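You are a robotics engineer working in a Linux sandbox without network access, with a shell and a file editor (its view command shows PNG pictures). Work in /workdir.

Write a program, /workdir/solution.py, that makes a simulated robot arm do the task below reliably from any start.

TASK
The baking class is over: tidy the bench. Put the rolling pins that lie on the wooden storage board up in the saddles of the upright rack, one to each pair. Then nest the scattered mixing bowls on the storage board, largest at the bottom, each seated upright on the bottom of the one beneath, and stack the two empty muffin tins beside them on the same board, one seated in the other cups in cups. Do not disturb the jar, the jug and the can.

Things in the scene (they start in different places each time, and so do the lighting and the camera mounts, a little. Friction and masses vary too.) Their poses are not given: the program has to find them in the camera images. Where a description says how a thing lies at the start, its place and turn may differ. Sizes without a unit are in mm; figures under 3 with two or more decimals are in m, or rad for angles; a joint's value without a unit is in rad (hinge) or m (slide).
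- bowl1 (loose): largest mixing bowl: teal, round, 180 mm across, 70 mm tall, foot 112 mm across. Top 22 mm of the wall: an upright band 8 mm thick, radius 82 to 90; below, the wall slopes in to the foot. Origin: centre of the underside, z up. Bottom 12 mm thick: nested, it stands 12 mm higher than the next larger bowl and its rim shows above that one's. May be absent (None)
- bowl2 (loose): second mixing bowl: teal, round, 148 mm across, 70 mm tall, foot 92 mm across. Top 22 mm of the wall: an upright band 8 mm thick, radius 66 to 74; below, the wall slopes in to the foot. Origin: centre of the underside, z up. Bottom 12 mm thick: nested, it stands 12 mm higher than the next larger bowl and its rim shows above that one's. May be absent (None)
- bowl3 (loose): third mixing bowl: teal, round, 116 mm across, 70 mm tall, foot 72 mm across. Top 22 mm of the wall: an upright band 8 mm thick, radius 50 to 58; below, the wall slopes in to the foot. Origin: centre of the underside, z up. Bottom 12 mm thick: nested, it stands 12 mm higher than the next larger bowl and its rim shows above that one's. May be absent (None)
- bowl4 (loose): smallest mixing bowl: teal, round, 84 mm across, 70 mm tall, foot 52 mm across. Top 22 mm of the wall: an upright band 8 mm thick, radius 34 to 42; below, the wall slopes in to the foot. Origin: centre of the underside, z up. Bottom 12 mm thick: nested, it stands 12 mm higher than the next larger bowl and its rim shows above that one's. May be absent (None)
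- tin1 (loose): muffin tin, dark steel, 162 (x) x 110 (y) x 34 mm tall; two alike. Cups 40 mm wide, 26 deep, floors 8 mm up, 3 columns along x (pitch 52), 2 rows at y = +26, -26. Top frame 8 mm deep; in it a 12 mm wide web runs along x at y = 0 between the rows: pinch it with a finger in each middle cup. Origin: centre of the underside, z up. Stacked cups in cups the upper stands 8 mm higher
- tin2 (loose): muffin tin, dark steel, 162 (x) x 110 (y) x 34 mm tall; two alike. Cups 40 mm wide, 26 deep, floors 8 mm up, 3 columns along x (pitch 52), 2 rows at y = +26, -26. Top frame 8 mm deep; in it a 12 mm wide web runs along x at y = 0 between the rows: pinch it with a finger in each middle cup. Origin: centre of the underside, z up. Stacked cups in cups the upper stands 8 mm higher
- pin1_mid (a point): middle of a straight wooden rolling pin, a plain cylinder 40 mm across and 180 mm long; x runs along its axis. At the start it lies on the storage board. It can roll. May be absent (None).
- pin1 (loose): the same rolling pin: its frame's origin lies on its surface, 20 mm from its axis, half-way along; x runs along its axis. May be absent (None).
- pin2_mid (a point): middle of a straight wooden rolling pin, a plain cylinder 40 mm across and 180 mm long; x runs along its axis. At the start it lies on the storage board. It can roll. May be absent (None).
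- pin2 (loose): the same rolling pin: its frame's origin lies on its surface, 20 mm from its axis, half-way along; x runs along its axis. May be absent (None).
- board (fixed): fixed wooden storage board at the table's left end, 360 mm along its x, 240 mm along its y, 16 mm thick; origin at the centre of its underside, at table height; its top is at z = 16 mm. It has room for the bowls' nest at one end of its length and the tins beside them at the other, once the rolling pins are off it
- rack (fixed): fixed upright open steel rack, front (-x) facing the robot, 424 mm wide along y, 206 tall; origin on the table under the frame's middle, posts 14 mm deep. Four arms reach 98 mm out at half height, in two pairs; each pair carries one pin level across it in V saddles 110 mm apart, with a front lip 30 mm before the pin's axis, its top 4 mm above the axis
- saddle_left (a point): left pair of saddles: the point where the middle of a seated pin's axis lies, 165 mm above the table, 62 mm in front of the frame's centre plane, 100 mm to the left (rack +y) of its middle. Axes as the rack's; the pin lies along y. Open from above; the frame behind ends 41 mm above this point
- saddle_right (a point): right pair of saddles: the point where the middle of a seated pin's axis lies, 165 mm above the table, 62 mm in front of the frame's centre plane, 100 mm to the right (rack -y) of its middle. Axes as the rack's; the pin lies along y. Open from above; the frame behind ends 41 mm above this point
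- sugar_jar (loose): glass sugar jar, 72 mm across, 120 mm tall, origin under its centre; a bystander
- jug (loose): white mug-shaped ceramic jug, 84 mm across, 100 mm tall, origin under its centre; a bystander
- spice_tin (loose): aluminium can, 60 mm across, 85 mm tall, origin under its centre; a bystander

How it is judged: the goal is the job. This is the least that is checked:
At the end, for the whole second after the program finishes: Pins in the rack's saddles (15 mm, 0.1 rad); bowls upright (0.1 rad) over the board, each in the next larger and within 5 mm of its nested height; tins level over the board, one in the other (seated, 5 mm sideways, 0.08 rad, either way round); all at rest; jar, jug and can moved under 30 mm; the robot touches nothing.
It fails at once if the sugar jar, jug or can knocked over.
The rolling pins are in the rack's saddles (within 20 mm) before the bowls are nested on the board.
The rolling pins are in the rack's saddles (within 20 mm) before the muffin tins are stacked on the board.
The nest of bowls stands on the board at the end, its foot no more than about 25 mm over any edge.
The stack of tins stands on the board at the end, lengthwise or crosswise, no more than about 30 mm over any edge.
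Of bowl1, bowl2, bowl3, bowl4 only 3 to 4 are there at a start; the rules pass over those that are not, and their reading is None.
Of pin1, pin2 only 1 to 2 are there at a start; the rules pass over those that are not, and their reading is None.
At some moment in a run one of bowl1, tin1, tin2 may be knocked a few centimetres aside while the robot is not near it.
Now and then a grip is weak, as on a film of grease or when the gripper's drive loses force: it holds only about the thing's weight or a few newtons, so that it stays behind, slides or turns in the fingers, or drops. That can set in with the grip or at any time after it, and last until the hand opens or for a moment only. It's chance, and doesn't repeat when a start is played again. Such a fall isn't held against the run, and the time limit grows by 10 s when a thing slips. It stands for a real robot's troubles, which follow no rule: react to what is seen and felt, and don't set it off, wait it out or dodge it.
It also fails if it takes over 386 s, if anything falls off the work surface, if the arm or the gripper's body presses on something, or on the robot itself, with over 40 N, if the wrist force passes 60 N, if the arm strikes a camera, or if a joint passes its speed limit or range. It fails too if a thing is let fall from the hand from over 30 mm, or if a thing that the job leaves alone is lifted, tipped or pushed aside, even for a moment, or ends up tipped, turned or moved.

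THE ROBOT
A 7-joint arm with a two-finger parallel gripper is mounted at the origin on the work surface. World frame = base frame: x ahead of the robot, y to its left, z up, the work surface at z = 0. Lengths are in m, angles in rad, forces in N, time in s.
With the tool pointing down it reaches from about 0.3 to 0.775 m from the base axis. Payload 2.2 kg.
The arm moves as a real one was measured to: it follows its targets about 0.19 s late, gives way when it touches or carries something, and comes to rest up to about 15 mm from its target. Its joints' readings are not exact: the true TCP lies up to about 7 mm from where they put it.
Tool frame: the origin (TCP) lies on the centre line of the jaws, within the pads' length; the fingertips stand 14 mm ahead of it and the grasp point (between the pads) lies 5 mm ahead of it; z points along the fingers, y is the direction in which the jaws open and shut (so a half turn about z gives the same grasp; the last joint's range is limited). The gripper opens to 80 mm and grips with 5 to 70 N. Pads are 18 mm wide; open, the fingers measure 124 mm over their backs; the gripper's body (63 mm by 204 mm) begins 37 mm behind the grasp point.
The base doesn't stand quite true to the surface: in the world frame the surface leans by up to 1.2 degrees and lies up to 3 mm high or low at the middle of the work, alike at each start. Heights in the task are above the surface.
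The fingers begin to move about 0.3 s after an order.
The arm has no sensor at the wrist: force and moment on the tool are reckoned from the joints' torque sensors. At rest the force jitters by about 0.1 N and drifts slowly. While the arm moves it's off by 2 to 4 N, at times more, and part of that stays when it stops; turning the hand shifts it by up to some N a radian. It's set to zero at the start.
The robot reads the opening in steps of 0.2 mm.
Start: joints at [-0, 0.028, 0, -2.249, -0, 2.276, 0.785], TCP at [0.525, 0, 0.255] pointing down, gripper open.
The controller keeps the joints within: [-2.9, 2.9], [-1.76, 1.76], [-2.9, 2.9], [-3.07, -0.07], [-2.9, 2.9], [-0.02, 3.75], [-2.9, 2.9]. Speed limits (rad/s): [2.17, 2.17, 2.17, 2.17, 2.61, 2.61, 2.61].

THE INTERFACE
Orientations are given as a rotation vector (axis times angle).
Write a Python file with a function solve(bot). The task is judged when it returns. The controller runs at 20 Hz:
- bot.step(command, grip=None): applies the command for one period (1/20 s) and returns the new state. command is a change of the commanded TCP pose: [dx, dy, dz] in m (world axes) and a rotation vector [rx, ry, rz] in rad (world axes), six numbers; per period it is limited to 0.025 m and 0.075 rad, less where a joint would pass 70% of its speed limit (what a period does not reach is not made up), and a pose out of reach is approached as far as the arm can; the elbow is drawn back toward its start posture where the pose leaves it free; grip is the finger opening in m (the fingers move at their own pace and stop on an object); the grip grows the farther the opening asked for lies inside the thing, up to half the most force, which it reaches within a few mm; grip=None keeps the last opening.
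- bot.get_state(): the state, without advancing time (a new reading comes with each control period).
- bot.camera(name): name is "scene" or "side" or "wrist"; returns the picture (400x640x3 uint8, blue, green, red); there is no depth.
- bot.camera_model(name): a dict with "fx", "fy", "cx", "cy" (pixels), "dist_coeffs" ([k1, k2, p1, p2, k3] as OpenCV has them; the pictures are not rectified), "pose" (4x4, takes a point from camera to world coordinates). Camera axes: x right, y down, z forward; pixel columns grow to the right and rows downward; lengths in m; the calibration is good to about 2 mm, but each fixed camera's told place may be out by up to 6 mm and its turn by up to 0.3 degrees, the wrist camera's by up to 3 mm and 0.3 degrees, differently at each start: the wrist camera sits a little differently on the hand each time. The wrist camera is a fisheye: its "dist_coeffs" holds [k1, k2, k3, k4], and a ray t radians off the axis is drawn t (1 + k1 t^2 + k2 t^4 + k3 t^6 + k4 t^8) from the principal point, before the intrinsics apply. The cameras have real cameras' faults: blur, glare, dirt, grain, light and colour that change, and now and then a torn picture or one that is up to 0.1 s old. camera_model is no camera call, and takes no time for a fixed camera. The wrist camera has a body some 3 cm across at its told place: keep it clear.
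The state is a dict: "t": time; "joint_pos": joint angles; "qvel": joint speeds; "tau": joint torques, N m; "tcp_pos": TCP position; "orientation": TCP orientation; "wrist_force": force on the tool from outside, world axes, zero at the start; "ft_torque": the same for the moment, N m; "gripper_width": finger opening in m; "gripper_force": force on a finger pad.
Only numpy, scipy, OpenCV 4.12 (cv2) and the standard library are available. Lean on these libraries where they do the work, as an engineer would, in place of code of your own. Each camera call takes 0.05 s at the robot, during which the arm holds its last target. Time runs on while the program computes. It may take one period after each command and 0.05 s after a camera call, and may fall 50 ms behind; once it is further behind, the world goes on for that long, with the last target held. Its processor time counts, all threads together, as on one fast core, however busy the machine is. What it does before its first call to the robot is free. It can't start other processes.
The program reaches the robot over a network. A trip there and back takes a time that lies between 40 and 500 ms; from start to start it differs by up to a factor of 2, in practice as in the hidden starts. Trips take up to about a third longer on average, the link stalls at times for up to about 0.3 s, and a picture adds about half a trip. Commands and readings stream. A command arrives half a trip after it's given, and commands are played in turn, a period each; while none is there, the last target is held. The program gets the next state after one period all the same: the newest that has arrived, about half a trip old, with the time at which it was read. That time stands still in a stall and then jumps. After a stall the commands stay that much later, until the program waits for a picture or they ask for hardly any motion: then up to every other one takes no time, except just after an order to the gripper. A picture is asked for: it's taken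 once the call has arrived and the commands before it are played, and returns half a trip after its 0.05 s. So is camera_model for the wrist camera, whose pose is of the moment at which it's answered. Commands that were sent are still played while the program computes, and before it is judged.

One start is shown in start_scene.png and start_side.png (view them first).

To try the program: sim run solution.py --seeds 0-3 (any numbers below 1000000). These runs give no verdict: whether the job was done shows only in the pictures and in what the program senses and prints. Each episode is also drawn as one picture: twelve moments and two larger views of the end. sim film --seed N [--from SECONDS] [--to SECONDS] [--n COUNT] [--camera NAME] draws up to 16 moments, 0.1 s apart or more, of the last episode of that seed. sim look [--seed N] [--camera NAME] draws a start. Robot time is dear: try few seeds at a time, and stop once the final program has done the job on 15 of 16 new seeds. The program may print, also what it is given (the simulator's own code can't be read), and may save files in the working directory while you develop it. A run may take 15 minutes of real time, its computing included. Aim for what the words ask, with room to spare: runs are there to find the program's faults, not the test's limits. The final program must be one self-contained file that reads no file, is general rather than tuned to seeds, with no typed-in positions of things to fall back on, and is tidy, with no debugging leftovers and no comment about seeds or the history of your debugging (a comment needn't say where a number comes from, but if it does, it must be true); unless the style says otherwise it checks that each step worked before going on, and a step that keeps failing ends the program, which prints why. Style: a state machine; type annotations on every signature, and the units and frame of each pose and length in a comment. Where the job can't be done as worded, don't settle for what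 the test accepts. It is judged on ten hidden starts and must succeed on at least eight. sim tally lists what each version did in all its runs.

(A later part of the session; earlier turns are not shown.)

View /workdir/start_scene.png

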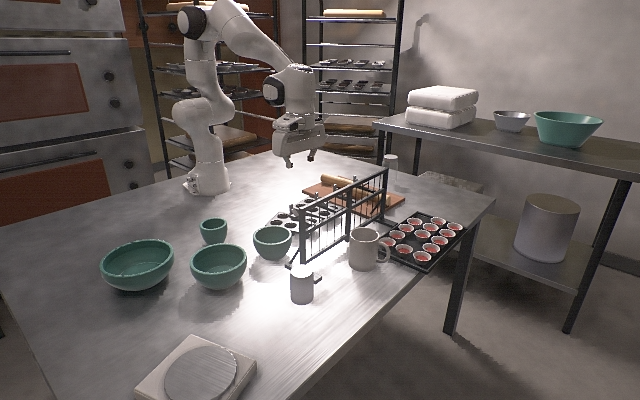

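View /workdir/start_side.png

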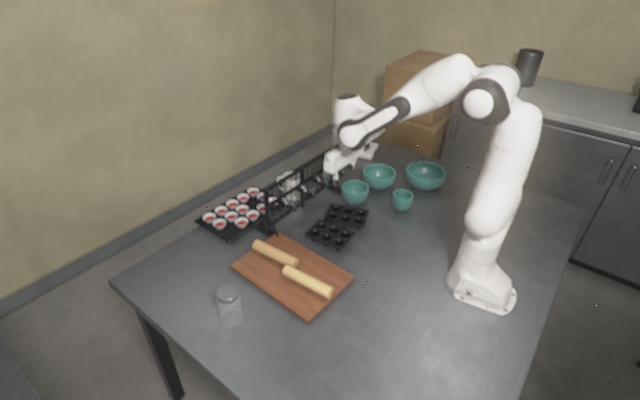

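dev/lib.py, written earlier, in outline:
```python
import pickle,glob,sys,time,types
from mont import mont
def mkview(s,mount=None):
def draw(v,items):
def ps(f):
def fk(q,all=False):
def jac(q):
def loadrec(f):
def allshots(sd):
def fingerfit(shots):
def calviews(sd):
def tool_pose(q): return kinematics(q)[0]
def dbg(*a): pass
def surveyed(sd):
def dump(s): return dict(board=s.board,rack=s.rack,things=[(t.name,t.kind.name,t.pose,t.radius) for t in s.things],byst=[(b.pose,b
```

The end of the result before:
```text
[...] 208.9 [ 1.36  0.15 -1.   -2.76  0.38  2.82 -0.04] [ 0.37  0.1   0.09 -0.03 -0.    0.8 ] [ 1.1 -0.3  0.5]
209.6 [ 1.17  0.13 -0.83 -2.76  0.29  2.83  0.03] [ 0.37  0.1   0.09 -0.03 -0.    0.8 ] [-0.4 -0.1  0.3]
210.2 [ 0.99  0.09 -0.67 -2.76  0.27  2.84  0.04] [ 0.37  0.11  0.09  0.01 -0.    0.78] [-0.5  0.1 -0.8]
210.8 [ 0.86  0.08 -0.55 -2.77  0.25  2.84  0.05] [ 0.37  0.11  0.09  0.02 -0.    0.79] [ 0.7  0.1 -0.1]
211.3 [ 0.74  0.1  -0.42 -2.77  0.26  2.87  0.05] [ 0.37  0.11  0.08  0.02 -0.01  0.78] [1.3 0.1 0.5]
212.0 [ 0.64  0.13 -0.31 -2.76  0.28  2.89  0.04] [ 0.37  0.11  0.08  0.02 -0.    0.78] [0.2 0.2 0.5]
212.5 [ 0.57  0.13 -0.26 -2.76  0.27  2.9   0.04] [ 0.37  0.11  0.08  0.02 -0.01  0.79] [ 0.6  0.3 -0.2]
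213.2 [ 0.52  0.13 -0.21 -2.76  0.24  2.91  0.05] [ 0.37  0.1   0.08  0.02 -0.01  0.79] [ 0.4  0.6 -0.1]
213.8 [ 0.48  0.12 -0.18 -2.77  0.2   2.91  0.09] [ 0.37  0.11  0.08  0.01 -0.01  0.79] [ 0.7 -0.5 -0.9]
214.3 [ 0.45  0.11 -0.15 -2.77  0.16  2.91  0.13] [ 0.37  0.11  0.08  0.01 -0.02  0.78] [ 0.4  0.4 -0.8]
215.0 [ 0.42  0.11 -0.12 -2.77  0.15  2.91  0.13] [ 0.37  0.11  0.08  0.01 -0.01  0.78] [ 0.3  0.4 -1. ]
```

```bash
cd /workdir/dev; export OMP_NUM_THREADS=1 OPENBLAS_NUM_THREADS=1; python3 - <<'E'
from lib import *
ims=[]
for sd in (38,7,57):
  d=pickle.load(open(f'/workdir/data/r_{sd}.pkl','rb'))
  for s in [s for s in d['shots'] if s['c']!='wrist'][:2]:
    v=View(s['im'],Lens(d['models'][s['c']][0]),BASE@d['models'][s['c']][0]['pose']);T=tool_pose(s['s']['joint_pos']+JOINT_OFFSETS)
    c=v.project(transform(T,(0,0,-.06)));k=6
    im=cv2.warpAffine(draw(v,[]),np.array([[k,0,300-c[0]*k],[0,k,250-c[1]*k]]),(600,500),flags=cv2.INTER_CUBIC)
    for y in(-.1,.1):
      for w,col in((.032,(0,0,255)),(.022,(0,255,0))):
        P=(v.project(transform(T,np.array([(w,y,-.098),(w,y,-.032),(-w,y,-.032),(-w,y,-.098)])))-c)*k+(300,250)
        cv2.polylines(im,[P.astype(np.int32)],False,col,1)
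    ims.append(im)
mont(ims,2)
import cProfile,pstats
v=surveyed(16);cProfile.run('read_scene(**v)','/tmp/p');p=pstats.Stats('/tmp/p');p.sort_stats('cumtime').print_stats(14)
E
ls -la m.png ../m.png; cat mont.py
```

```text
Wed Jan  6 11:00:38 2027    /tmp/p

         1016148 function calls (1016080 primitive calls) in 6.081 seconds

   Ordered by: cumulative time
   List reduced from 336 to 14 due to restriction <14>

   ncalls  tottime  percall  cumtime  percall filename:lineno(function)
        1    0.000    0.000    6.081    6.081 {built-in method builtins.exec}
        1    0.000    0.000    6.081    6.081 <string>:1(<module>)
        1    0.001    0.001    6.081    6.081 sol:1073(read_scene)
       11    0.271    0.025    2.817    0.256 sol:325(search)
       52    0.092    0.002    2.185    0.042 sol:403(refine)
        1    0.002    0.002    2.164    2.164 sol:1049(find_bystanders)
        2    0.000    0.000    1.958    0.979 sol:950(find_fixture)
        3    0.000    0.000    1.874    0.625 sol:1027(find_all)
        6    0.001    0.000    1.862    0.310 sol:993(candidates)


-rw-r--r-- 1 agent agent 1241974 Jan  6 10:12 ../m.png
-rw-r--r-- 1 agent agent 1104997 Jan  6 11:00 m.png
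import cv2,numpy as np
def mont(ims,cols=3,path='m.png',scale=1):
    ims=list(ims)
    while len(ims)%cols: ims.append(np.zeros_like(ims[0]))
    m=np.vstack([np.hstack(ims[i:i+cols]) for i in range(0,len(ims),cols)])
    if scale!=1: m=cv2.resize(m,None,fx=scale,fy=scale,interpolation=cv2.INTER_AREA if scale<1 else cv2.INTER_CUBIC)
    cv2.imwrite(path,m)
```

View /workdir/dev/m.png

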